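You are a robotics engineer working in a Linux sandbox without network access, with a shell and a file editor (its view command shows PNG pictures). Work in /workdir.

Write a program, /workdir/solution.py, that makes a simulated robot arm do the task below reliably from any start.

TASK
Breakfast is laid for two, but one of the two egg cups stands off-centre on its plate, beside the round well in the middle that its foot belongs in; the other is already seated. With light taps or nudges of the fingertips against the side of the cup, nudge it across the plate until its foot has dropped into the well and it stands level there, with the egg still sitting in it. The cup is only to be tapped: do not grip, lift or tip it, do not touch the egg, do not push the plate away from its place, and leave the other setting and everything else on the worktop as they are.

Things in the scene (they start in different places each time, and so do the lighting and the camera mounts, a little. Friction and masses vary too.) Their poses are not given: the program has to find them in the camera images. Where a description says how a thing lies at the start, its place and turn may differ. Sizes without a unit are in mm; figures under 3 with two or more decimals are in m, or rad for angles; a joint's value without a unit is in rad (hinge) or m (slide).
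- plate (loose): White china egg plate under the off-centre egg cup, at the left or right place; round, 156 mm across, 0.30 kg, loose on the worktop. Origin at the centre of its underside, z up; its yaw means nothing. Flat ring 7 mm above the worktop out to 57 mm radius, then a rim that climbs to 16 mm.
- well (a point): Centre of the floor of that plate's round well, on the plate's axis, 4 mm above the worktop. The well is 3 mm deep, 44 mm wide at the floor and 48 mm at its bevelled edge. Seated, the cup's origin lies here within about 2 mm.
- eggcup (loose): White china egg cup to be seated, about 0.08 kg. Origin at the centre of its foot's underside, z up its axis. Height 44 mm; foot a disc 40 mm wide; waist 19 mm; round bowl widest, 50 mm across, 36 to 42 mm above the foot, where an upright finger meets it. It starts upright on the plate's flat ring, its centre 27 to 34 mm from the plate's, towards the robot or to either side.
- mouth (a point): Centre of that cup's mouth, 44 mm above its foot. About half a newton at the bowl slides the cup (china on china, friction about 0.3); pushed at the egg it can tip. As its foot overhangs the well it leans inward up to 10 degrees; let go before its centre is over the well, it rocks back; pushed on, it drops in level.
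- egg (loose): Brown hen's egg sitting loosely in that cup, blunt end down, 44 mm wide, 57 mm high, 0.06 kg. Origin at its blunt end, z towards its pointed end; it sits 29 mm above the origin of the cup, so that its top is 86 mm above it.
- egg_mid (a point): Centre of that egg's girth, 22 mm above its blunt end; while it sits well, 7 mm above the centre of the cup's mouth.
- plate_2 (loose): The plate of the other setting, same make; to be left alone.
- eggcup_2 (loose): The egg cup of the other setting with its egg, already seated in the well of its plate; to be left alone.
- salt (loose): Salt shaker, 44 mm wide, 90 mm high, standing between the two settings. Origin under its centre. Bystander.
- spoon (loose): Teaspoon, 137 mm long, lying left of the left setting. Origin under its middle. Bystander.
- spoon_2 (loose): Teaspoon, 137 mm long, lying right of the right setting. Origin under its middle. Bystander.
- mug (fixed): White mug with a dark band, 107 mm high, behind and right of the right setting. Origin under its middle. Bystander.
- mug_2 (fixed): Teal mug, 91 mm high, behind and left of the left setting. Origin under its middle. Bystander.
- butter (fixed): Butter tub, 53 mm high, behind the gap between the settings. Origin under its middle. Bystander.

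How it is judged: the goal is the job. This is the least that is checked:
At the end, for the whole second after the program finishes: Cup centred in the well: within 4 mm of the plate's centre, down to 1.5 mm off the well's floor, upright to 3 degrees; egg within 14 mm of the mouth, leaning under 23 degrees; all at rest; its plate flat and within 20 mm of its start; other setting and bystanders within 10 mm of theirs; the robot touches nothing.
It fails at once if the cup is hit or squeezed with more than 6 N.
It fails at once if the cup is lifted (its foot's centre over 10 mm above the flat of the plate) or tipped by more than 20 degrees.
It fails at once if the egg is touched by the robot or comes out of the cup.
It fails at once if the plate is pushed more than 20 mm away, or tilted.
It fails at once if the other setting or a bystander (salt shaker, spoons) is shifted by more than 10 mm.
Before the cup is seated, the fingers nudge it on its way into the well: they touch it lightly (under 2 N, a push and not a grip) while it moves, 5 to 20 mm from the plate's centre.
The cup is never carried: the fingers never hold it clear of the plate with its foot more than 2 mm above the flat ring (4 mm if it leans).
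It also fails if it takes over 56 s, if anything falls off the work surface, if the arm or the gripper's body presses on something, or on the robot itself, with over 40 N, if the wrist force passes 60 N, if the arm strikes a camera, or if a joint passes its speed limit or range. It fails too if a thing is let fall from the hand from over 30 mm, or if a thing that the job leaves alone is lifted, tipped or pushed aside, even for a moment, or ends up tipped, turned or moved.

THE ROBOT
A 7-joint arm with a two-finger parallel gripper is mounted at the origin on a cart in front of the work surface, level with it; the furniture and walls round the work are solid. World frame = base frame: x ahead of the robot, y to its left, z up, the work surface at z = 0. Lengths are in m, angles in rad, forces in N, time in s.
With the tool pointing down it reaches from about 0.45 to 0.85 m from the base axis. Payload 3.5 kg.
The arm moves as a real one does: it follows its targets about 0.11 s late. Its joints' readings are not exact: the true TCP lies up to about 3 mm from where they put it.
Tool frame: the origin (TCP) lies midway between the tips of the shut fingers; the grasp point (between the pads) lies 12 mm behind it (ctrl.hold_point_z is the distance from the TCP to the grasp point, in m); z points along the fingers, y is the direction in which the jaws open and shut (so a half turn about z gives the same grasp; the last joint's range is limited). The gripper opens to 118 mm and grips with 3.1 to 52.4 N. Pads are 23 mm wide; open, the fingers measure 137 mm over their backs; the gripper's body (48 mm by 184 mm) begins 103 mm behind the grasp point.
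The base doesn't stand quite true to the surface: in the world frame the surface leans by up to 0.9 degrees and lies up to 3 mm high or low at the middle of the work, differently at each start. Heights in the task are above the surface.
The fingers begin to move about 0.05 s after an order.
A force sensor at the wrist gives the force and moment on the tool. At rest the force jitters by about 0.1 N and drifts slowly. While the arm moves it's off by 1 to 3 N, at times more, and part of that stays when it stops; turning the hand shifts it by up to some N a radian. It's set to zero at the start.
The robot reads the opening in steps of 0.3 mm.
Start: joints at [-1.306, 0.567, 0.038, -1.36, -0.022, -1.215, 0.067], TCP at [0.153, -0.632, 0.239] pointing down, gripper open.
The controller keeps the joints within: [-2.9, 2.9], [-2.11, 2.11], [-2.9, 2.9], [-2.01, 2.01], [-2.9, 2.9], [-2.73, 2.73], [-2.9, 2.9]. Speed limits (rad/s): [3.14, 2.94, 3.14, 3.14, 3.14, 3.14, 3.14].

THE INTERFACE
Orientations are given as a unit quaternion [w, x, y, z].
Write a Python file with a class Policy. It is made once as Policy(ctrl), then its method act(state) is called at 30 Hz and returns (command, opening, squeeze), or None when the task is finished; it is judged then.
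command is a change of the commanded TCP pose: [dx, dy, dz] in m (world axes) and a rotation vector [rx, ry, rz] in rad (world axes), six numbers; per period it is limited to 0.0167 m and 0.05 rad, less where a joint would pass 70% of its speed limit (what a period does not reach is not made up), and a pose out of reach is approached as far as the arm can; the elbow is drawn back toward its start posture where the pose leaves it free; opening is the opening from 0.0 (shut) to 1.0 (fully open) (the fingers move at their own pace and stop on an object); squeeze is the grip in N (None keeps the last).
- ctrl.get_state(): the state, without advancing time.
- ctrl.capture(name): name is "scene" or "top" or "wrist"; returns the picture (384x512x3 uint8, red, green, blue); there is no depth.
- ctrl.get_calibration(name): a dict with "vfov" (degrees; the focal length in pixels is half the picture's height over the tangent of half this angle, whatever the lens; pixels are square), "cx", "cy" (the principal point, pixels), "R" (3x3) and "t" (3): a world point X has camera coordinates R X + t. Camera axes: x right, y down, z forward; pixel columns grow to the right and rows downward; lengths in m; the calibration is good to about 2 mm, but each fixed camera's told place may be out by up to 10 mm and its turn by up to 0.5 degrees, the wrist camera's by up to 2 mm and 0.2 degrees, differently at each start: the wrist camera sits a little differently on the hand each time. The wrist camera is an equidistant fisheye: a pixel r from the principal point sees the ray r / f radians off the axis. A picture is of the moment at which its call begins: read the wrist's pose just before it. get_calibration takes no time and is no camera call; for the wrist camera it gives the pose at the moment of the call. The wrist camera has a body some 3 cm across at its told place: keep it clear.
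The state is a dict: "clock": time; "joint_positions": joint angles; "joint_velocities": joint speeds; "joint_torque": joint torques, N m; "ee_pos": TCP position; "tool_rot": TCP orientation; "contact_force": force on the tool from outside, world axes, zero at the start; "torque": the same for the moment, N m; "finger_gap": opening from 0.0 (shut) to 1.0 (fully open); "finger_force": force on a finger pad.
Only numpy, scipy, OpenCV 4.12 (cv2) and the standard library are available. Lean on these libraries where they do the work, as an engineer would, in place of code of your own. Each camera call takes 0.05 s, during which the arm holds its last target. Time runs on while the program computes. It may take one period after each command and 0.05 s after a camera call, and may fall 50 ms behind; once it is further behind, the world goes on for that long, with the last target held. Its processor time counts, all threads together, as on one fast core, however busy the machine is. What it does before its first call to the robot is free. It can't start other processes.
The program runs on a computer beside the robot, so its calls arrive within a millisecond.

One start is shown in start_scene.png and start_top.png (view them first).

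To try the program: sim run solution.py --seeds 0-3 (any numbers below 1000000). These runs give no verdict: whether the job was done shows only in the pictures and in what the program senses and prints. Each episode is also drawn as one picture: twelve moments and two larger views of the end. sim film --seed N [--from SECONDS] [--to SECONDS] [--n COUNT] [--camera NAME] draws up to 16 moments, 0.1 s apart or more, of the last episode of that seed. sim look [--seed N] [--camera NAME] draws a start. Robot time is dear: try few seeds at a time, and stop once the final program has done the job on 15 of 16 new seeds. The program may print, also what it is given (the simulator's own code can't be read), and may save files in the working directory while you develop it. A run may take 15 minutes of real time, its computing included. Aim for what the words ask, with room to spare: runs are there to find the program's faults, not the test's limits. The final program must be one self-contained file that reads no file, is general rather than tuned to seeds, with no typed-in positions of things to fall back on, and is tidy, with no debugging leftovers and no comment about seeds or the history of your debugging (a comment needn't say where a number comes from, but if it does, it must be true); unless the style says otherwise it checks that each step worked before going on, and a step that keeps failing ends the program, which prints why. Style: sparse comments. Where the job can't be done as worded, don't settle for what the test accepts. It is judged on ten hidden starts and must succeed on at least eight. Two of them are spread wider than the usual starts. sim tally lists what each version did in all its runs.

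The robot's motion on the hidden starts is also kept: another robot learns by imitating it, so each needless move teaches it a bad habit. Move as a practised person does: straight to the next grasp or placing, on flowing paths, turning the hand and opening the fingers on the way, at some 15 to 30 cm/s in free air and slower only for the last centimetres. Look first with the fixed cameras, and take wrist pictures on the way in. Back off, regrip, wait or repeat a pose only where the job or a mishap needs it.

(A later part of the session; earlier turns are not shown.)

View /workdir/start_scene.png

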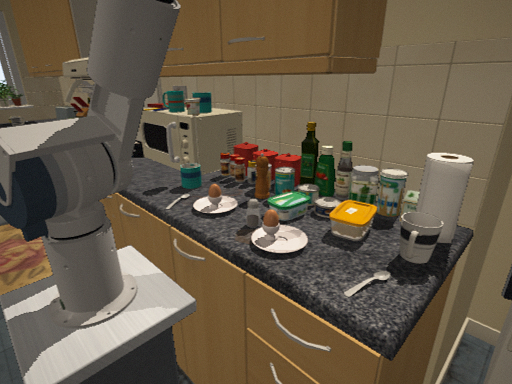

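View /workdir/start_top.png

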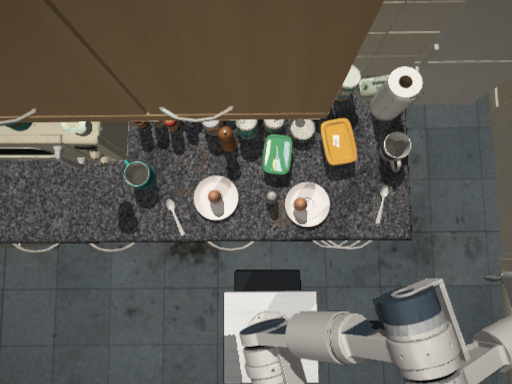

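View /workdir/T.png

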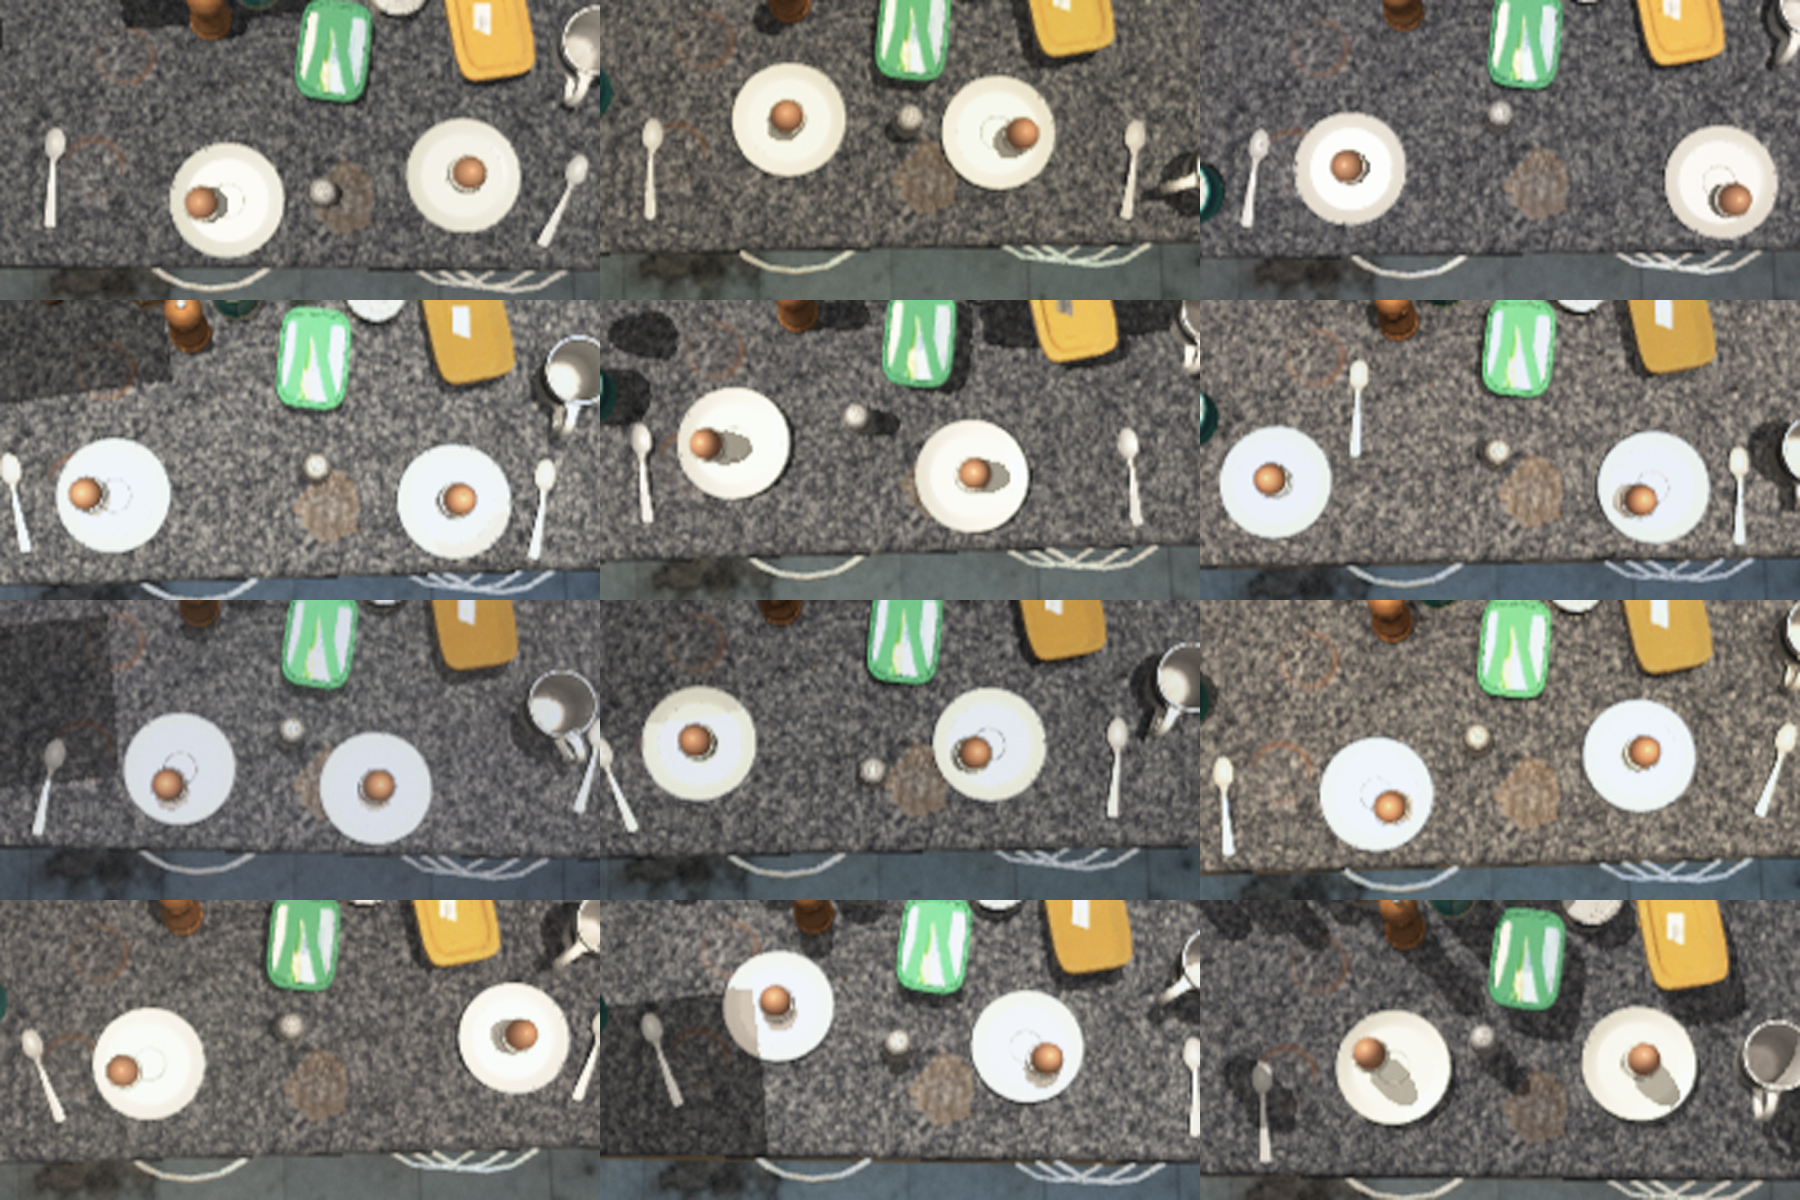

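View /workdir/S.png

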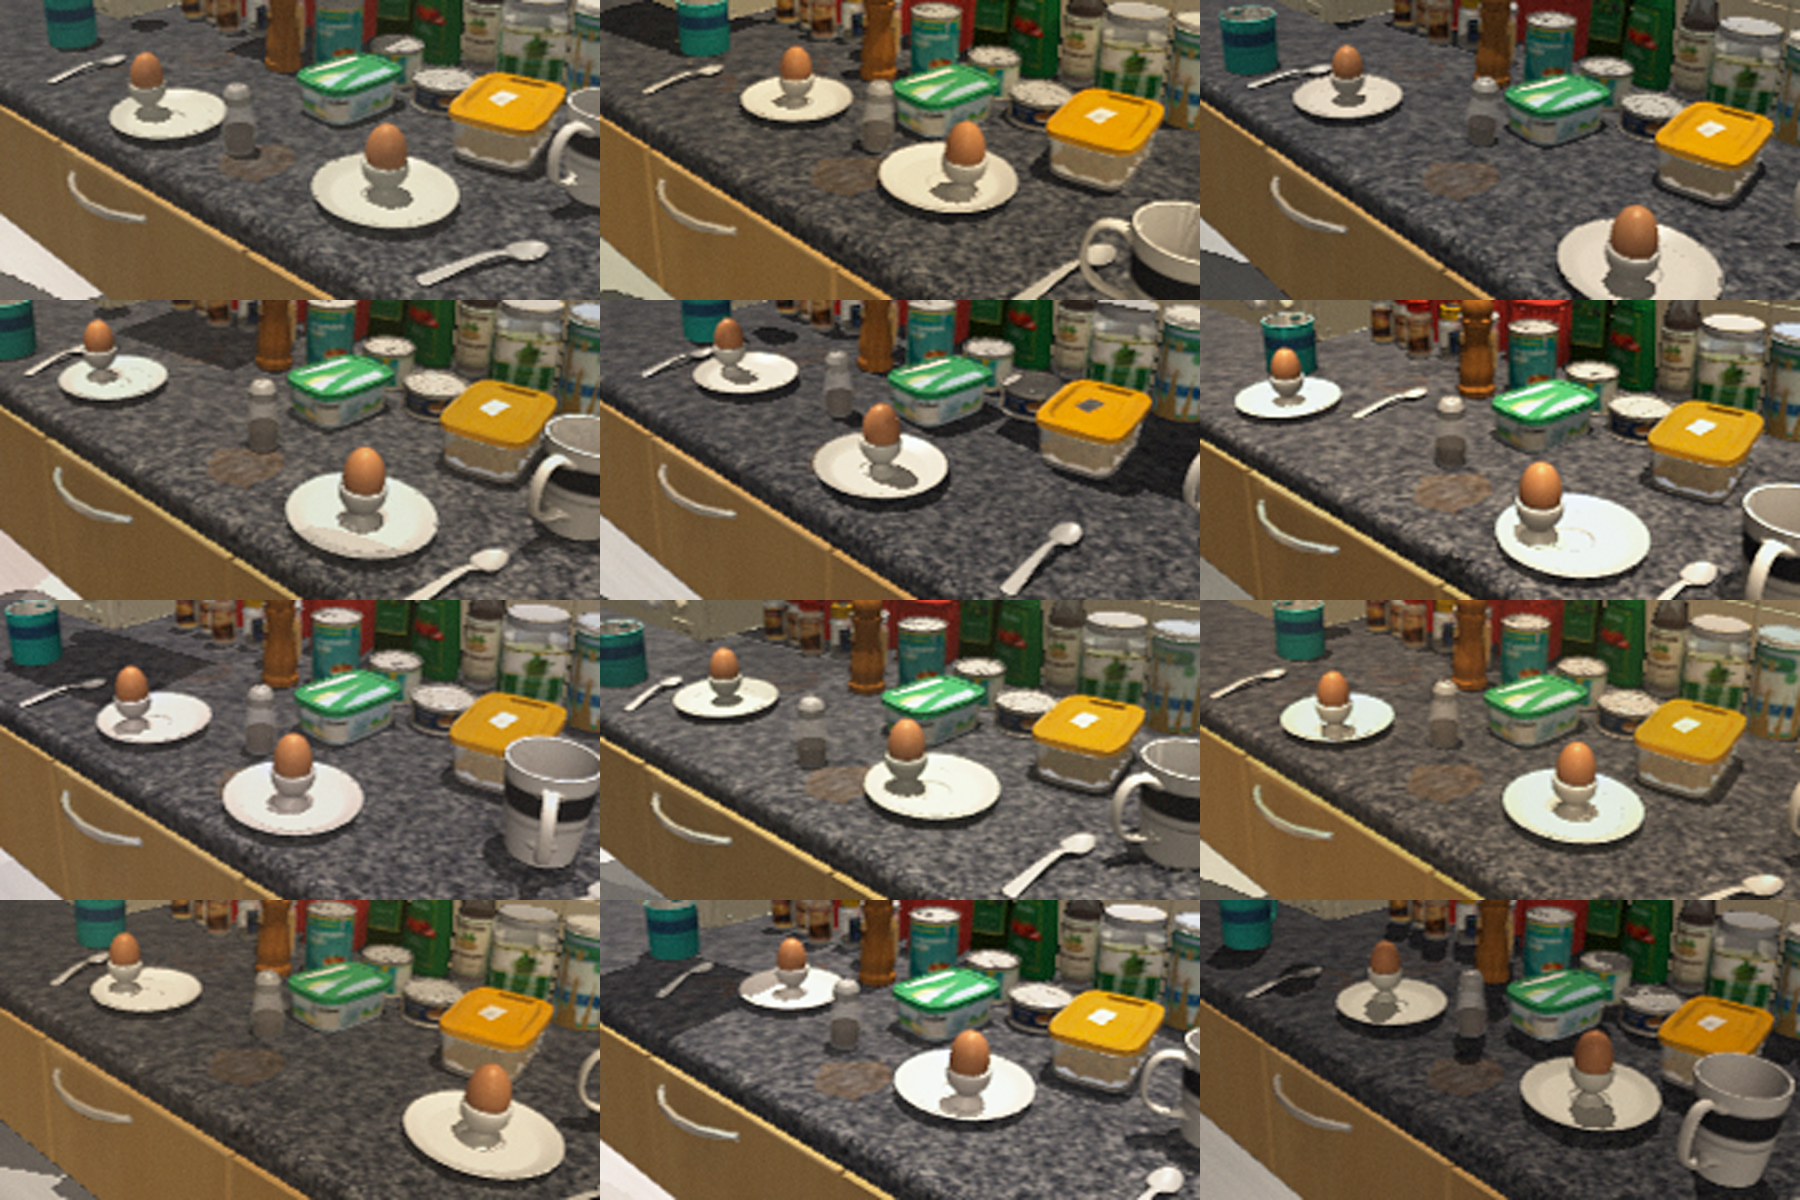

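```bash
cd /workdir; cat > vis.py <<'E'
import numpy as np, cv2
from scipy.ndimage import map_coordinates
from scipy.optimize import least_squares
PLATE_R, RIM_Z = 0.078, 0.016
class View:
    def __init__(s, img, cal, fisheye=False):
        s.img=img; s.R=np.asarray(cal['R']); s.t=np.asarray(cal['t']); s.fisheye=fisheye
        s.f=img.shape[0]/2/np.tan(np.radians(cal['vfov'])/2); s.c=np.array([cal['cx'],cal['cy']]); s.eye=-s.R.T@s.t
    def project(s,X):
        P=X@s.R.T+s.t
        if not s.fisheye: return s.c+s.f*P[...,:2]/P[...,2:]
        r=np.linalg.norm(P[...,:2],axis=-1,keepdims=True)+1e-12
        return s.c+s.f*np.arctan2(r,P[...,2:])*P[...,:2]/r
    def ray(s,uv):
        p=(np.asarray(uv,float)-s.c)/s.f
        r=np.linalg.norm(p,axis=-1,keepdims=True)+1e-12
        a=r if s.fisheye else np.arctan(r)
        return np.concatenate([p/r*np.sin(a),np.cos(a)],-1)@s.R
    def on_plane(s,uv,z):
        d=s.ray(uv); return s.eye+d*(z-s.eye[2])/d[...,2:]
    def sample(s,X):
        uv=s.project(X).astype(np.float32)
        return cv2.remap(s.img.astype(np.float32),uv[...,0],uv[...,1],cv2.INTER_LINEAR)
E
cat > a2.py <<'E'
import pickle,glob,os
from vis import *
np.set_printoptions(precision=3,suppress=True)
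d=pickle.load(open('d/start_61156020.pkl','rb'))
cv2.imwrite('s0.png',cv2.resize(d['scene'][0],None,fx=3,fy=3,interpolation=cv2.INTER_CUBIC)[...,::-1])
cv2.imwrite('t0.png',cv2.resize(d['top'][0],None,fx=3,fy=3,interpolation=cv2.INTER_CUBIC)[...,::-1])
E
python3 a2.py
```

View /workdir/s0.png

View /workdir/t0.png

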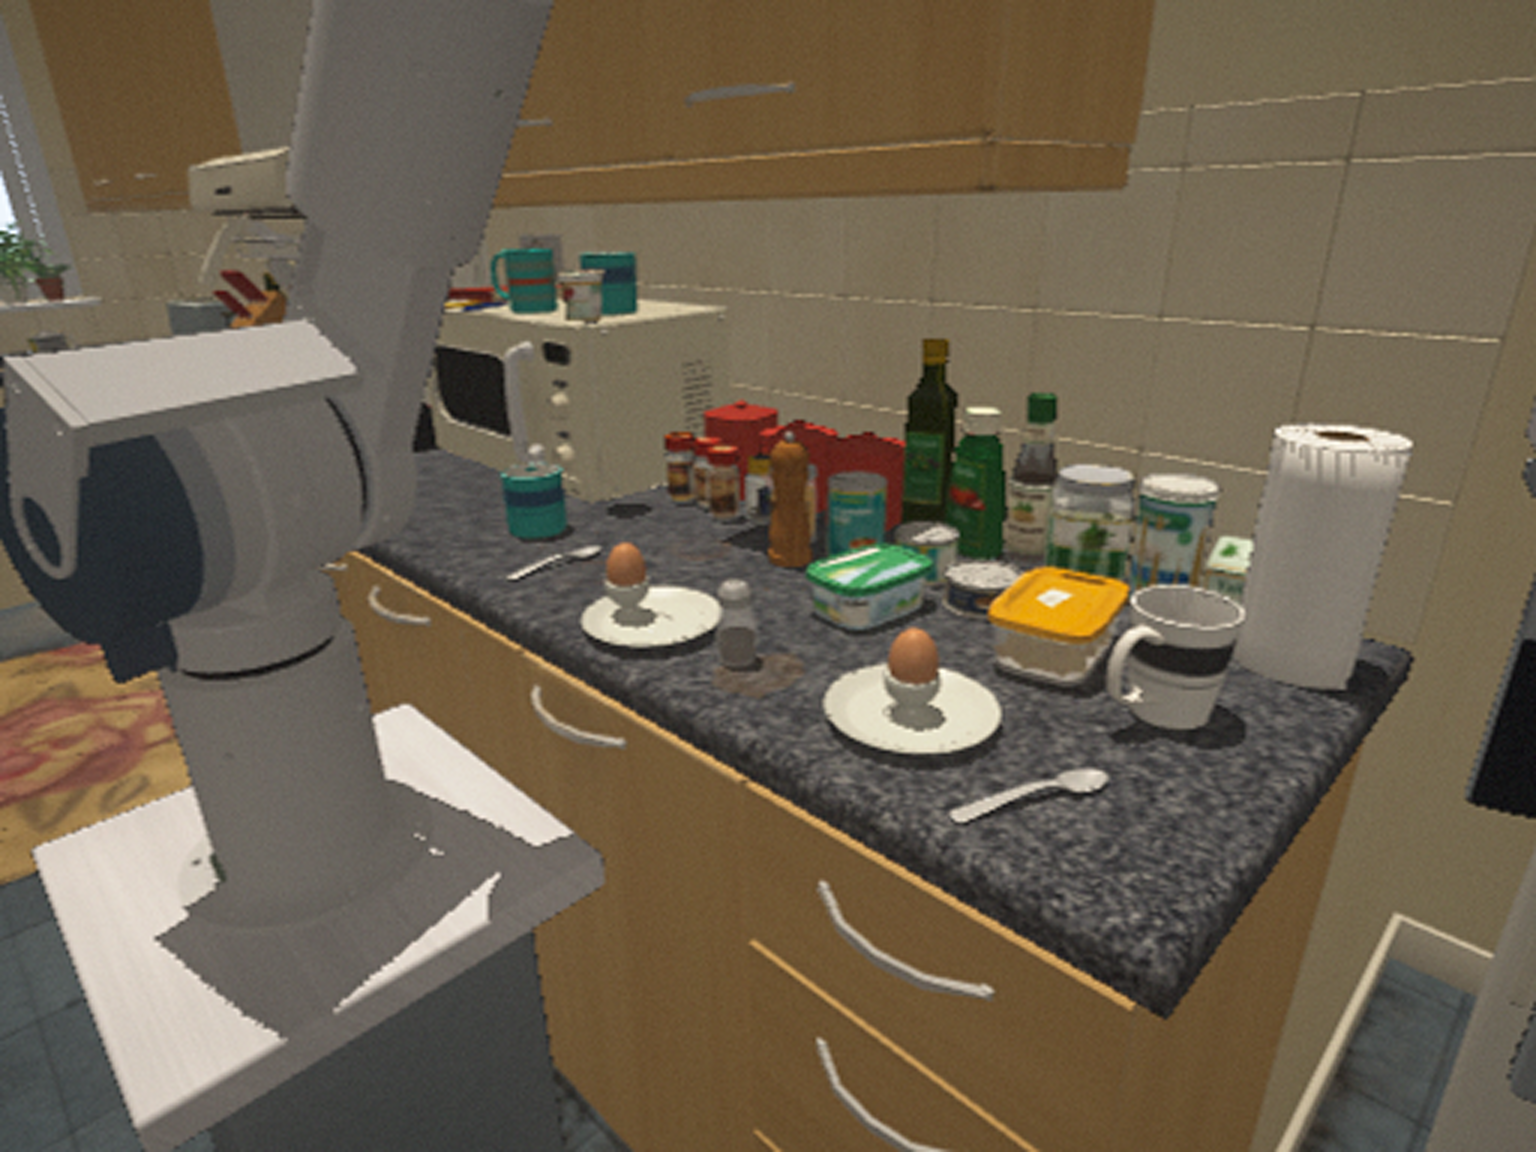

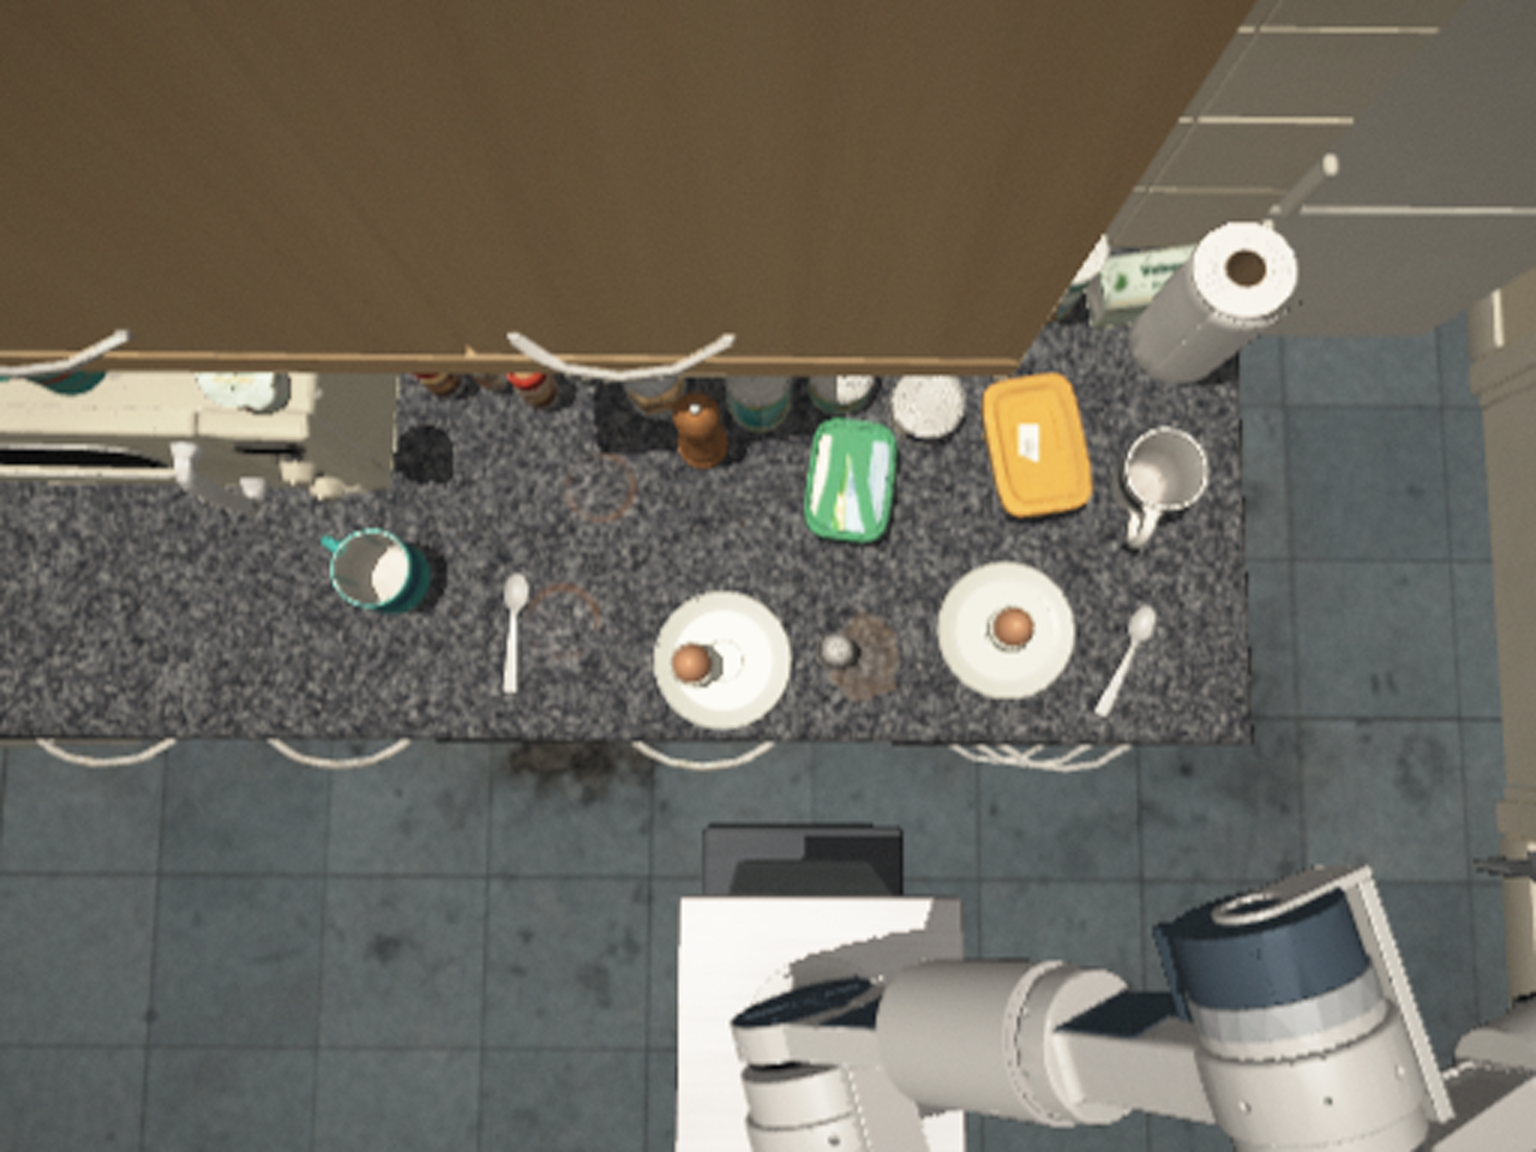

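```bash
cd /workdir; cat >> vis.py <<'E'

def egg_colour(rgb):
    rgb=rgb.astype(np.float32)
    return (rgb[...,0]-rgb[...,2])/(rgb[...,0]+rgb[...,2]+20)

def find_settings(view):
    cell=0.003
    xs=np.arange(0.25,0.85,cell); ys=np.arange(-0.55,0.55,cell)
    X=np.stack(np.broadcast_arrays(xs[:,None],ys[None,:],RIM_Z),-1)
    flat=view.sample(X)
    white=np.log(flat.min(-1)+10)
    n=int(0.095/cell); k=np.arange(-n,n+1)*cell; r=np.hypot(k[:,None],k[None,:])
    inner=((r>PLATE_R-0.015)&(r<PLATE_R-0.003)).astype(np.float32); outer=((r>PLATE_R+0.003)&(r<PLATE_R+0.015)).astype(np.float32)
    score=cv2.filter2D(white,-1,inner/inner.sum()-outer/outer.sum())
    out=[]
    for _ in range(3):
        i,j=np.unravel_index(score.argmax(),score.shape)
        out.append((X[i,j],score[i,j]))
        score[np.linalg.norm(X-X[i,j],axis=-1)<1.5*PLATE_R]=-9
    return out
E
cat > a2.py <<'E'
import pickle,glob,os
from vis import *
np.set_printoptions(precision=3,suppress=True)
d=pickle.load(open('d/start_61156020.pkl','rb'))
S=View(*d['scene']);T=View(*d['top'])
def tri(a,b):
    A=np.zeros((3,3));B=np.zeros(3)
    for v,p in((S,a),(T,b)):
        r=v.ray((np.array(p)-1)/3); M=np.eye(3)-np.outer(r,r);A+=M;B+=M@v.eye
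    return np.linalg.solve(A,B)
print('mill',tri((789,435),(695,408)));print('cupb',tri((985,189),(1020,375)));print('handle',tri((740,92),(622,374)));print('roll',tri((1343,436),(1245,268)))
print('salt',tri((734,583),(837,650)));print('egg',tri((625,545),(688,662)))
for f in sorted(glob.glob('d/start_*.pkl'),key=os.path.getmtime):
    d=pickle.load(open(f,'rb'));print(*[(p,round(float(s),2)) for p,s in find_settings(View(*d['top']))])
E
python3 a2.py
```

```text
mill [0.676 0.136 0.174]
cupb [ 0.631 -0.15   0.446]
handle [0.611 0.154 0.552]
roll [ 0.807 -0.425  0.225]
salt [ 0.429 -0.014  0.092]
egg [0.416 0.147 0.099]
(array([ 0.457, -0.211,  0.016]), 0.8) (array([0.421, 0.116, 0.016]), 0.8) (array([0.553, 0.548, 0.016]), 0.54)
(array([ 0.475, -0.133,  0.016]), 0.84) (array([0.496, 0.155, 0.016]), 0.83) (array([0.625, 0.011, 0.016]), 0.3)
(array([0.445, 0.206, 0.016]), 0.73) (array([ 0.421, -0.307,  0.016]), 0.72) (array([0.412, 0.485, 0.016]), 0.31)
(array([ 0.412, -0.214,  0.016]), 0.7) (array([0.436, 0.251, 0.016]), 0.69) (array([0.403, 0.539, 0.016]), 0.36)
(array([0.493, 0.239, 0.016]), 0.82) (array([ 0.436, -0.094,  0.016]), 0.8) (array([ 0.637, -0.007,  0.016]), 0.39)
(array([0.442, 0.311, 0.016]), 0.71) (array([ 0.421, -0.214,  0.016]), 0.71) (array([0.568, 0.488, 0.016]), 0.31)
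(array([0.439, 0.158, 0.016]), 0.71) (array([ 0.418, -0.118,  0.016]), 0.7) (array([0.508, 0.548, 0.016]), 0.32)
(array([0.481, 0.254, 0.016]), 0.8) (array([ 0.475, -0.145,  0.016]), 0.79) (array([ 0.637, -0.001,  0.016]), 0.31)
(array([ 0.469, -0.208,  0.016]), 0.76) (array([0.427, 0.161, 0.016]), 0.75) (array([0.577, 0.494, 0.016]), 0.31)
(array([ 0.478, -0.319,  0.016]), 0.83) (array([0.457, 0.194, 0.016]), 0.79) (array([0.577, 0.494, 0.016]), 0.25)
(array([0.547, 0.191, 0.016]), 0.83) (array([ 0.493, -0.16 ,  0.016]), 0.76) (array([0.847, 0.305, 0.016]), 0.35)
(array([0.463, 0.149, 0.016]), 0.92) (array([ 0.472, -0.187,  0.016]), 0.89) (array([ 0.619, -0.007,  0.016]), 0.35)
```

```bash
cd /workdir; cat > probe2.py <<'E'
import numpy as np, cv2, pickle
from scipy.spatial.transform import Rotation as Ro
def rot(st): q=st['tool_rot']; return Ro.from_quat([*q[1:],q[0]])
def down(yaw): return Ro.from_euler('z',yaw)*Ro.from_euler('x',np.pi)
class Policy:
    def __init__(s, ctrl):
        s.c=ctrl; s.st=ctrl.get_state(); s.p=s.st['ee_pos'].copy(); s.R=rot(s.st); s.log=[]; s.pics=[]; s.g=s.run(); s.o=0.0
    def go(s,p,R,T):
        p0,R0=s.p.copy(),s.R; w=(R*R0.inv()).as_rotvec(); n=int(T*30)
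        for i in range(1,n+9):
            u=min(i/n,1); u=u*u*(3-2*u)
            pn=p0+(np.array(p)-p0)*u; Rn=Ro.from_rotvec(w*u)*R0
            c=np.r_[pn-s.p,(Rn*s.R.inv()).as_rotvec()]; s.p,s.R=pn,Rn
            yield c
        print(np.round(s.p,4),np.round(s.st['ee_pos'],4),np.round((rot(s.st)*s.R.inv()).as_rotvec(),3),np.round(s.st['joint_positions'],2))
    def snap(s):
        d={'st':s.c.get_state()}
        for n in('wrist','scene'):
            c=s.c.get_calibration(n); d[n]=(s.c.capture(n),c)
        s.pics.append(d)
    def run(s):
        yield from s.go([0.17,-0.47,0.27],down(-0.5),1.5); s.snap()
        yield from s.go([0.17,-0.47,0.27],down(0.5-np.pi/2-0.0),1.0); s.snap()
        yield from s.go([0.17,-0.47,0.27],down(0.45),1.8); s.snap()
        yield from s.go([0.25,-0.47,0.15],Ro.from_rotvec([0.4,0.3,0])*down(-1),1.8); s.snap()
        yield from s.go([0.25,-0.47,0.04],down(-1),1.2); s.snap()
        yield from s.go([0.16,-0.30,0.04],down(-1),2.5); s.snap()
        pickle.dump((s.log,s.pics),open('d/p2.pkl','wb'))
    def act(s,st):
        s.st=st; s.log.append((st,s.p.copy(),s.R.as_quat()))
        c=next(s.g,None)
        return None if c is None else (c,s.o,5.0)
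E
sim run probe2.py --seeds 0
```

```text
seed 0: ran (13.3 s)
  peaks (forces smoothed over 0.04 s; joint_speed as a share of its limit): {'wrist_N': 0.84, 'joint_speed': 0.69}
  printed:
    [ 0.17 -0.47  0.27] [ 0.1704 -0.47    0.2719] [-0.002 -0.001  0.002] [-1.24  0.26  0.1  -1.75 -0.03 -1.13 -0.63]
    [ 0.17 -0.47  0.27] [ 0.1699 -0.4698  0.2702] [-0.001 -0.001  0.001] [-1.13  0.28 -0.04 -1.72  0.01 -1.13 -0.1 ]
    [ 0.17 -0.47  0.27] [ 0.1714 -0.4717  0.2704] [ 0.    -0.005 -0.002] [-1.25  0.26  0.12 -1.75 -0.03 -1.13 -1.58]
    [ 0.25 -0.47  0.15] [ 0.2493 -0.4694  0.1516] [-0.002  0.001  0.001] [-0.95  0.78 -0.09 -1.34  0.01 -1.52 -0.03]
    [ 0.25 -0.47  0.04] [ 0.2516 -0.4706  0.04  ] [ 0.001 -0.001  0.003] [-0.95  0.65 -0.09 -1.86  0.1  -0.64 -0.11]
    [ 0.16 -0.3   0.04] [ 0.1741 -0.3355  0.0482] [ 0.037  0.017 -0.018] [-0.36  1.37 -1.47 -2.01  1.39 -1.41 -1.32]
seed 0 drawn, picture: /workdir/pics/film_13_0.png
1 run
```

View /workdir/pics/film_13_0.png

```bash
cd /workdir; cat > a3.py <<'E'
import pickle
from vis import *
from scipy.spatial.transform import Rotation as Ro
np.set_printoptions(precision=4,suppress=True,linewidth=150)
log,pics=pickle.load(open('d/p2.pkl','rb'))
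L=[]
for d in pics[:3]:
    v=View(*d['scene']); u=v.project(d['st']['ee_pos']).astype(int); print(u)
    im=cv2.copyMakeBorder(v.img,200,200,200,200,0)[u[1]+30:u[1]+230,u[0]+125:u[0]+275]
    L.append(cv2.resize(im,None,fx=4,fy=4,interpolation=cv2.INTER_CUBIC))
cv2.imwrite('g.png',np.hstack(L)[...,::-1])
cv2.imwrite('w.png',cv2.resize(pics[3]['wrist'][0],None,fx=3,fy=3,interpolation=cv2.INTER_CUBIC)[...,::-1])
Q=np.array([l[0]['joint_positions'] for l in log]);P=np.array([l[0]['ee_pos'] for l in log]);RR=Ro.from_quat(np.array([l[0]['tool_rot'] for l in log]),scalar_first=True)
def fk(x,Q,sg):
    R=Ro.identity(len(Q)); p=np.zeros((len(Q),3))
    for i,a in enumerate('zyzyzyz'):
        R=R*Ro.from_euler(a,sg[i]*Q[:,i])
        if i in(0,1,3,5): 
            k=(0,1,3,5).index(i); p=p+R.apply([x[4+k],0,x[k]])
    return p,R
import itertools
best=[]
for sg in itertools.product([1,-1],repeat=7):
    p,R=fk(np.zeros(8),Q[::10],sg); E=R.inv()*RR[::10]; best.append(((E*E[0].inv()).magnitude().max(),sg,E[0].as_rotvec()))
best.sort(key=lambda b:b[0]);print(best[:3]);sg=best[0][1]
r=least_squares(lambda x:(fk(x,Q,sg)[0]-P).ravel(),np.zeros(8));print(r.x,np.abs(r.fun).max())
for l in log[-85::5]: print(l[1],l[0]['ee_pos'],l[0]['joint_positions'])
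E
python3 a3.py
```

View /workdir/g.png

View /workdir/w.png

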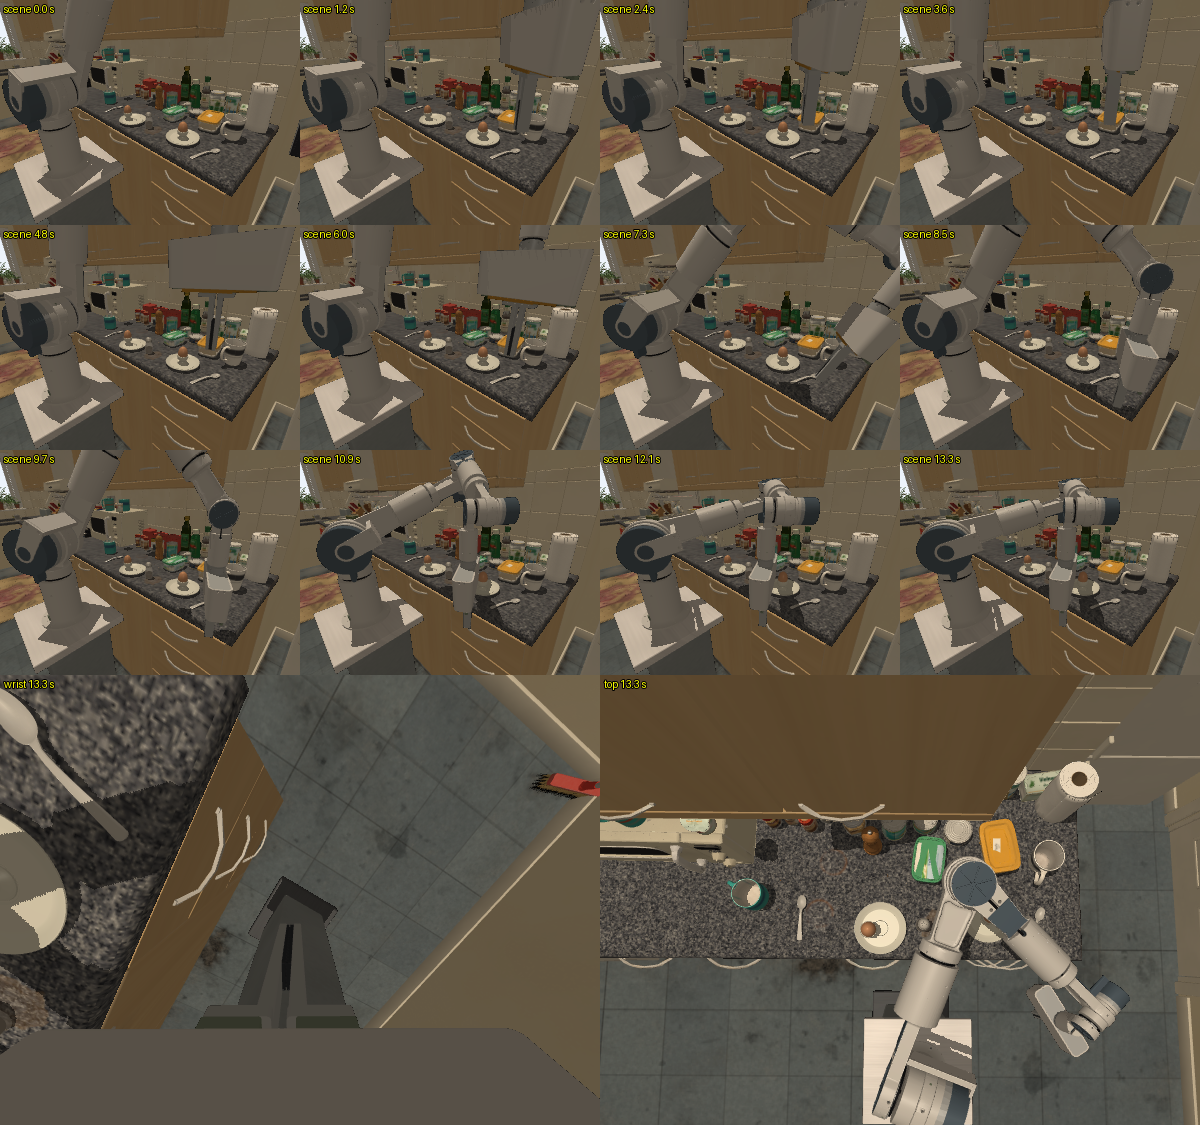

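```text
[344 212]
[343 213]
[345 213]
[(np.float64(6.923552209172945e-16), (1, 1, 1, -1, 1, -1, 1), array([0.    , 0.    , 3.1416])), (np.float64(0.9963282021276232), (1, -1, 1, 1, 1, 1, 1), array([-0.0042, -0.0001, -3.1416])), (np.float64(1.267444261371077), (1, 1, 1, 1, -1, -1, -1), array([-3.0485,  0.0134, -0.6491]))]
[0.3968 0.499  0.3912 0.3412 0.0408 0.035  0.1013 0.0128] 0.04911222659205161
[ 0.25 -0.47  0.04] [ 0.2518 -0.4705  0.0399] [-0.9549  0.6475 -0.0933 -1.8626  0.0969 -0.6366 -0.1105]
[ 0.2493 -0.4686  0.04  ] [ 0.2497 -0.4706  0.0406] [-0.9549  0.6452 -0.097  -1.8658  0.0987 -0.634  -0.1115]
[ 0.2464 -0.4632  0.04  ] [ 0.2472 -0.4679  0.0406] [-0.9548  0.6414 -0.0987 -1.8753  0.1005 -0.6285 -0.1128]
[ 0.2418 -0.4544  0.04  ] [ 0.2438 -0.4609  0.0407] [-0.9506  0.6327 -0.102  -1.8956  0.1042 -0.617  -0.1159]
[ 0.2356 -0.4428  0.04  ] [ 0.2392 -0.4506  0.0408] [-0.9427  0.6207 -0.1082 -1.9247  0.1116 -0.6004 -0.1223]
[ 0.2283 -0.4289  0.04  ] [ 0.2328 -0.4378  0.0408] [-0.929   0.6077 -0.123  -1.9588  0.1286 -0.5809 -0.1378]
[ 0.22   -0.4134  0.04  ] [ 0.2255 -0.4231  0.0411] [-0.8908  0.6013 -0.1724 -1.9885  0.1855 -0.5646 -0.1917]
[ 0.2113 -0.3969  0.04  ] [ 0.2184 -0.4095  0.0443] [-0.7997  0.6117 -0.2993 -2.001   0.3292 -0.5624 -0.3269]
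[ 0.2023 -0.3799  0.04  ] [ 0.2095 -0.3937  0.044 ] [-0.6789  0.6571 -0.4767 -2.0045  0.5334 -0.588  -0.5198]
[ 0.1934 -0.3631  0.04  ] [ 0.2004 -0.3758  0.0437] [-0.5482  0.7402 -0.6917 -2.0059  0.7785 -0.6654 -0.7515]
[ 0.1849 -0.3471  0.04  ] [ 0.1921 -0.357   0.044 ] [-0.4138  0.9139 -0.9843 -2.0069  1.0775 -0.8618 -1.0286]
[ 0.1772 -0.3325  0.04  ] [ 0.1811 -0.3465  0.0424] [-0.352   1.2152 -1.3149 -2.0074  1.3313 -1.2056 -1.25  ]
[ 0.1705 -0.3199  0.04  ] [ 0.174  -0.343   0.0398] [-0.3541  1.3844 -1.4649 -2.0073  1.4124 -1.3851 -1.3233]
[ 0.1652 -0.3099  0.04  ] [ 0.1795 -0.3399  0.0433] [-0.3567  1.3767 -1.4692 -2.0073  1.413  -1.4073 -1.3278]
[ 0.1616 -0.3031  0.04  ] [ 0.1774 -0.3375  0.0459] [-0.3602  1.3739 -1.4726 -2.0073  1.4021 -1.4142 -1.3278]
[ 0.16   -0.3001  0.04  ] [ 0.1757 -0.3358  0.0469] [-0.362   1.3739 -1.4745 -2.0073  1.3954 -1.4178 -1.3278]
[ 0.16 -0.3   0.04] [ 0.1745 -0.3349  0.0482] [-0.3622  1.371  -1.4749 -2.0074  1.389  -1.4174 -1.3241]
```

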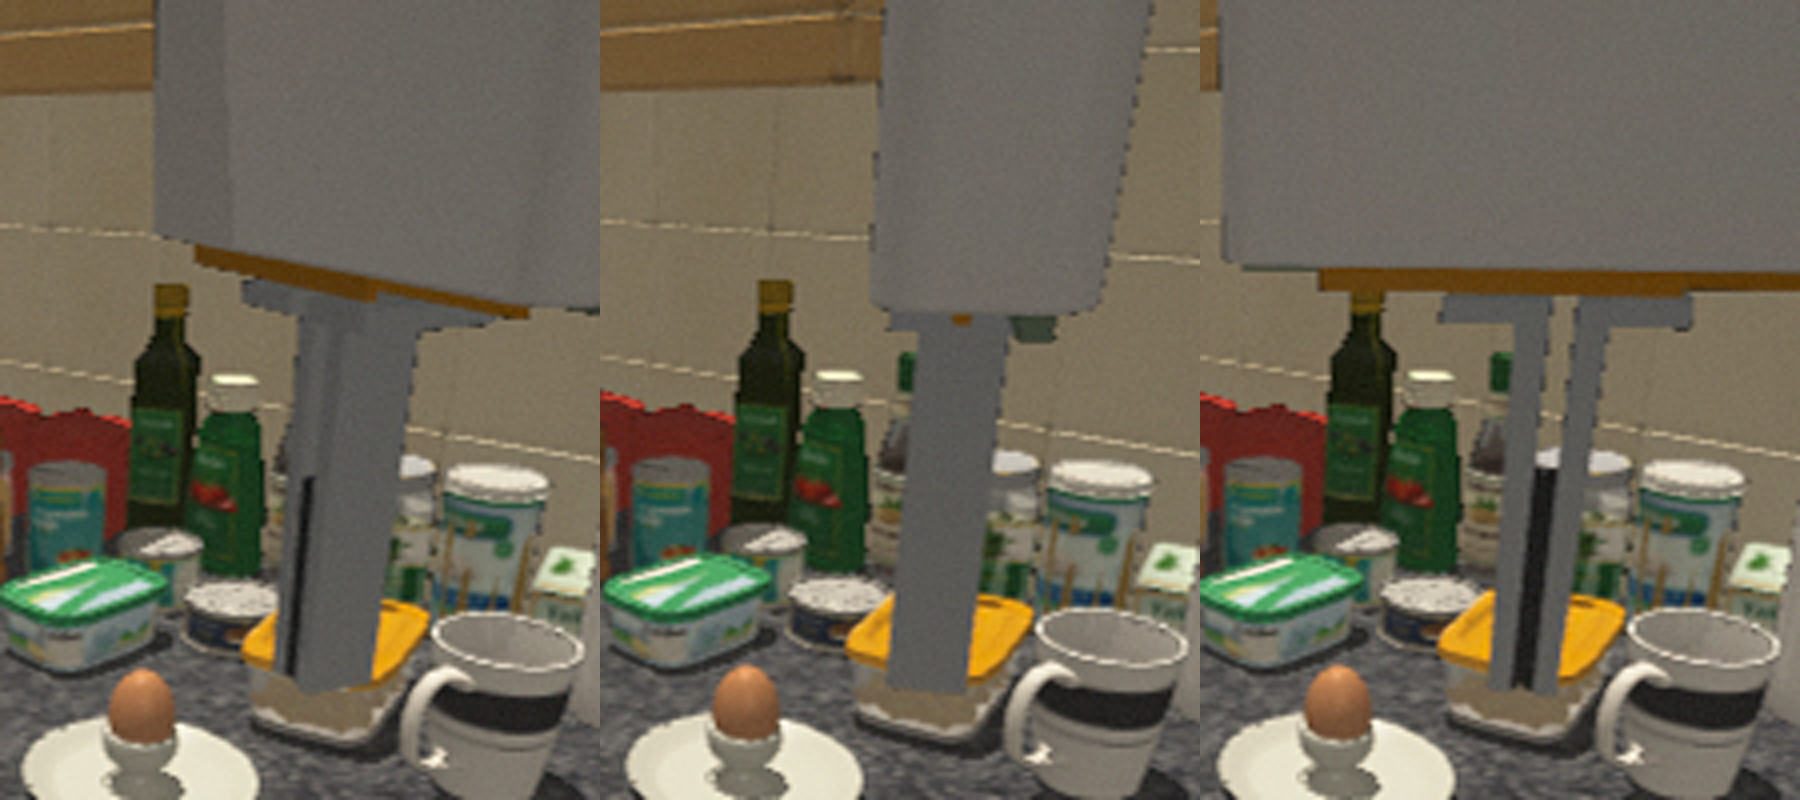

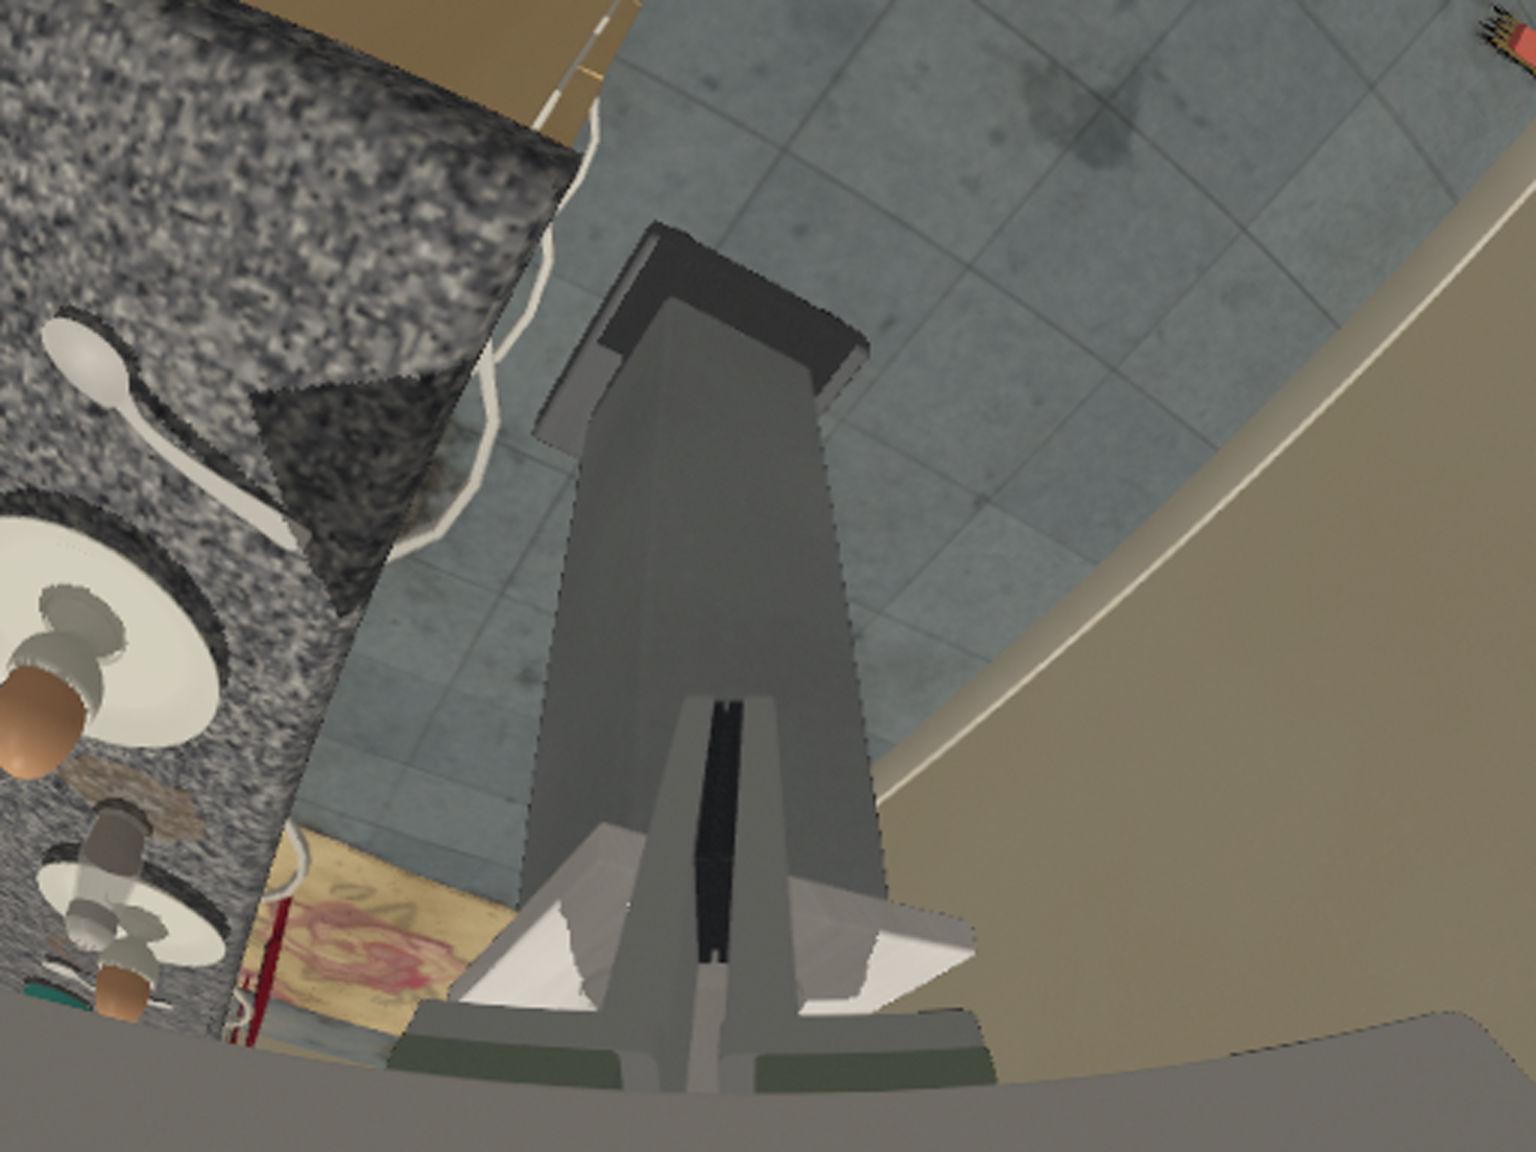

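```bash
cd /workdir; cat > a4.py <<'E'
import pickle
from vis import *
from scipy.spatial.transform import Rotation as Ro
np.set_printoptions(precision=4,suppress=True,linewidth=150)
log,pics=pickle.load(open('d/p2.pkl','rb'))
Q=np.array([l[0]['joint_positions'] for l in log]);P=np.array([l[0]['ee_pos'] for l in log])
sg=(1,1,1,-1,1,-1,1)
def fk(x,Q):
    x=x.reshape(-1,3)
    R=Ro.identity(len(Q)); p=np.zeros((len(Q),3))
    for i,a in enumerate('zyzyzyz'):
        R=R*Ro.from_euler(a,sg[i]*Q[:,i]); p=p+R.apply(x[i])
    return p
m=np.array([[1,0,1],[1,1,0],[1,0,1],[1,1,0],[1,0,1],[1,1,0],[1,1,1]],bool).ravel()
def ex(y): x=np.zeros(21);x[m]=y;return x
r=least_squares(lambda y:(fk(ex(y),Q)-P).ravel(),np.zeros(m.sum()));print(ex(r.x).reshape(-1,3),np.abs(r.fun).max())
for l in log[:60:3]: print(l[0]['clock'],l[1],l[0]['ee_pos'],l[0]['finger_gap'],l[0]['contact_force'])
for l in log[240:300:3]: print(l[0]['clock'],l[1],l[0]['ee_pos']-l[1],l[0]['finger_gap'],l[0]['contact_force'])
E
python3 a4.py
```

```text
[[-0.      0.      0.283 ]
 [ 0.      0.0827  0.    ]
 [ 0.      0.      0.5143]
 [-0.     -0.0692  0.    ]
 [ 0.      0.      0.3946]
 [ 0.     -0.0459  0.    ]
 [-0.      0.      0.3397]] 4.996003610813204e-16
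0.0 [ 0.1531 -0.6314  0.2378] [ 0.1531 -0.6314  0.2378] 1.0004409769335143 [0. 0. 0.]
0.1 [ 0.1533 -0.6294  0.2382] [ 0.1531 -0.6314  0.2378] 0.9561736770691995 [ 0.011  -0.0769 -0.2951]
0.2 [ 0.1539 -0.6236  0.2393] [ 0.1528 -0.6303  0.2392] 0.7879579375848033 [-0.6762  0.0315 -0.1859]
0.3 [ 0.1549 -0.6146  0.2411] [ 0.1521 -0.6242  0.2402] 0.5931818181818181 [-0.9885 -0.4719  0.3296]
0.4 [ 0.1561 -0.6031  0.2434] [ 0.1527 -0.6154  0.2421] 0.39545454545454545 [-1.1673 -0.3226  0.4435]
0.5 [ 0.1575 -0.5896  0.2461] [ 0.1532 -0.6043  0.2446] 0.2006784260515604 [-0.9584 -0.2411  0.2019]
0.6 [ 0.159  -0.5746  0.2491] [ 0.1546 -0.5909  0.2475] 0.03541383989145183 [-2.0051 -0.3669 -0.1474]
0.7 [ 0.1607 -0.5588  0.2523] [ 0.1563 -0.5761  0.2506] 0.002951153324287653 [-2.4582 -0.1828 -0.1471]
0.8 [ 0.1624 -0.5427  0.2555] [ 0.158  -0.5603  0.2539] 0.002951153324287653 [-2.5269  0.1366 -0.8932]
0.9 [ 0.164  -0.5268  0.2587] [ 0.1598 -0.5443  0.2572] 0.002951153324287653 [-2.9789 -0.7074 -0.5232]
1.0 [ 0.1656 -0.5118  0.2616] [ 0.1616 -0.5285  0.2605] 0.002951153324287653 [-2.7491  0.0287 -0.8486]
1.1 [ 0.167  -0.4983  0.2643] [ 0.1631 -0.5135  0.2636] 0.002951153324287653 [-3.044  -0.2482 -0.452 ]
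1.2 [ 0.1682 -0.4868  0.2666] [ 0.1643 -0.5001  0.2664] 0.002951153324287653 [-2.6091  0.4551 -0.5425]
1.3 [ 0.1692 -0.4778  0.2684] [ 0.1651 -0.4888  0.2689] 0.002951153324287653 [-4.8335 -0.5702 -0.2907]
1.4 [ 0.1698 -0.4721  0.2696] [ 0.1657 -0.48    0.2709] 0.002951153324287653 [-4.0999  0.6369 -0.5439]
1.5 [ 0.17 -0.47  0.27] [ 0.1671 -0.4741  0.272 ] 0.002951153324287653 [-4.3107  0.057  -0.081 ]
1.6 [ 0.17 -0.47  0.27] [ 0.1706 -0.471   0.2718] 0.002951153324287653 [-3.6605 -0.0226 -0.2823]
1.7 [ 0.17 -0.47  0.27] [ 0.1711 -0.4703  0.2718] 0.002951153324287653 [-4.0945 -0.8488 -0.3363]
1.9 [ 0.17 -0.47  0.27] [ 0.1698 -0.4695  0.2719] 0.002951153324287653 [-3.9161 -0.7806 -0.3945]
2.0 [ 0.17 -0.47  0.27] [ 0.1698 -0.4692  0.2715] 0.002951153324287653 [-3.9202 -0.8042 -0.2182]
8.4 [ 0.25   -0.47    0.0645] [ 0.0002 -0.0027  0.0129] 0.002951153324287653 [-1.9523 -0.0122  1.7774]
8.5 [ 0.25   -0.47    0.0539] [ 0.0004 -0.0025  0.0111] 0.002951153324287653 [-1.9794  0.5576  0.4698]
8.6 [ 0.25   -0.47    0.0458] [ 0.001  -0.0019  0.0085] 0.002951153324287653 [-1.4675 -0.4809 -0.403 ]
8.7 [ 0.25  -0.47   0.041] [ 0.0014 -0.0013  0.0051] 0.002951153324287653 [-2.0884 -0.2302  0.3156]
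8.8 [ 0.25 -0.47  0.04] [ 0.0014 -0.0009  0.0012] 0.002951153324287653 [-1.6907  0.5288 -0.5318]
8.9 [ 0.25 -0.47  0.04] [ 0.0016 -0.0006 -0.0003] 0.002951153324287653 [-1.9558  0.1399 -0.2253]
9.0 [ 0.25 -0.47  0.04] [ 0.0018 -0.0005 -0.0001] 0.002951153324287653 [-1.7634 -0.0761  0.2405]
9.2 [ 0.2498 -0.4696  0.04  ] [ 0.0003 -0.0011  0.0006] 0.002951153324287653 [-1.7603 -0.1102  0.0252]
9.3 [ 0.2489 -0.4678  0.04  ] [ 0.0006 -0.0025  0.0006] 0.002951153324287653 [-1.6319 -0.1514 -0.002 ]
9.4 [ 0.2471 -0.4646  0.04  ] [ 0.0008 -0.0041  0.0006] 0.002951153324287653 [-2.109  -0.1484  0.1608]
9.5 [ 0.2448 -0.4601  0.04  ] [ 0.0011 -0.0055  0.0006] 0.002951153324287653 [-1.8142  0.0209 -0.2286]
9.6 [ 0.2418 -0.4544  0.04  ] [ 0.0021 -0.0065  0.0007] 0.002951153324287653 [-1.0282 -0.6897  0.7276]
9.7 [ 0.2382 -0.4478  0.04  ] [ 0.0031 -0.0073  0.0008] 0.002951153324287653 [-1.4278 -0.0266 -0.3952]
9.8 [ 0.2342 -0.4402  0.04  ] [ 0.0038 -0.008   0.0008] 0.002951153324287653 [-1.5552  0.0772  0.2801]
9.9 [ 0.2298 -0.4318  0.04  ] [ 0.0044 -0.0087  0.0008] 0.002951153324287653 [-2.332   0.3118 -0.2332]
10.0 [ 0.2251 -0.4229  0.04  ] [ 0.0049 -0.0093  0.0009] 0.002951153324287653 [-1.9049  0.6994 -0.7069]
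10.1 [ 0.22   -0.4134  0.04  ] [ 0.0055 -0.0097  0.0011] 0.002951153324287653 [-1.1167  0.1207 -0.3982]
10.2 [ 0.2148 -0.4036  0.04  ] [ 0.0065 -0.011   0.0034] 0.002951153324287653 [-2.2151  0.6144 -0.5702]
10.3 [ 0.2095 -0.3935  0.04  ] [ 0.0073 -0.0138  0.0044] 0.002951153324287653 [-1.4177 -0.7382  0.4058]
10.4 [ 0.2041 -0.3833  0.04  ] [ 0.0072 -0.014   0.0041] 0.002951153324287653 [-2.0143  0.5515  0.1581]
```

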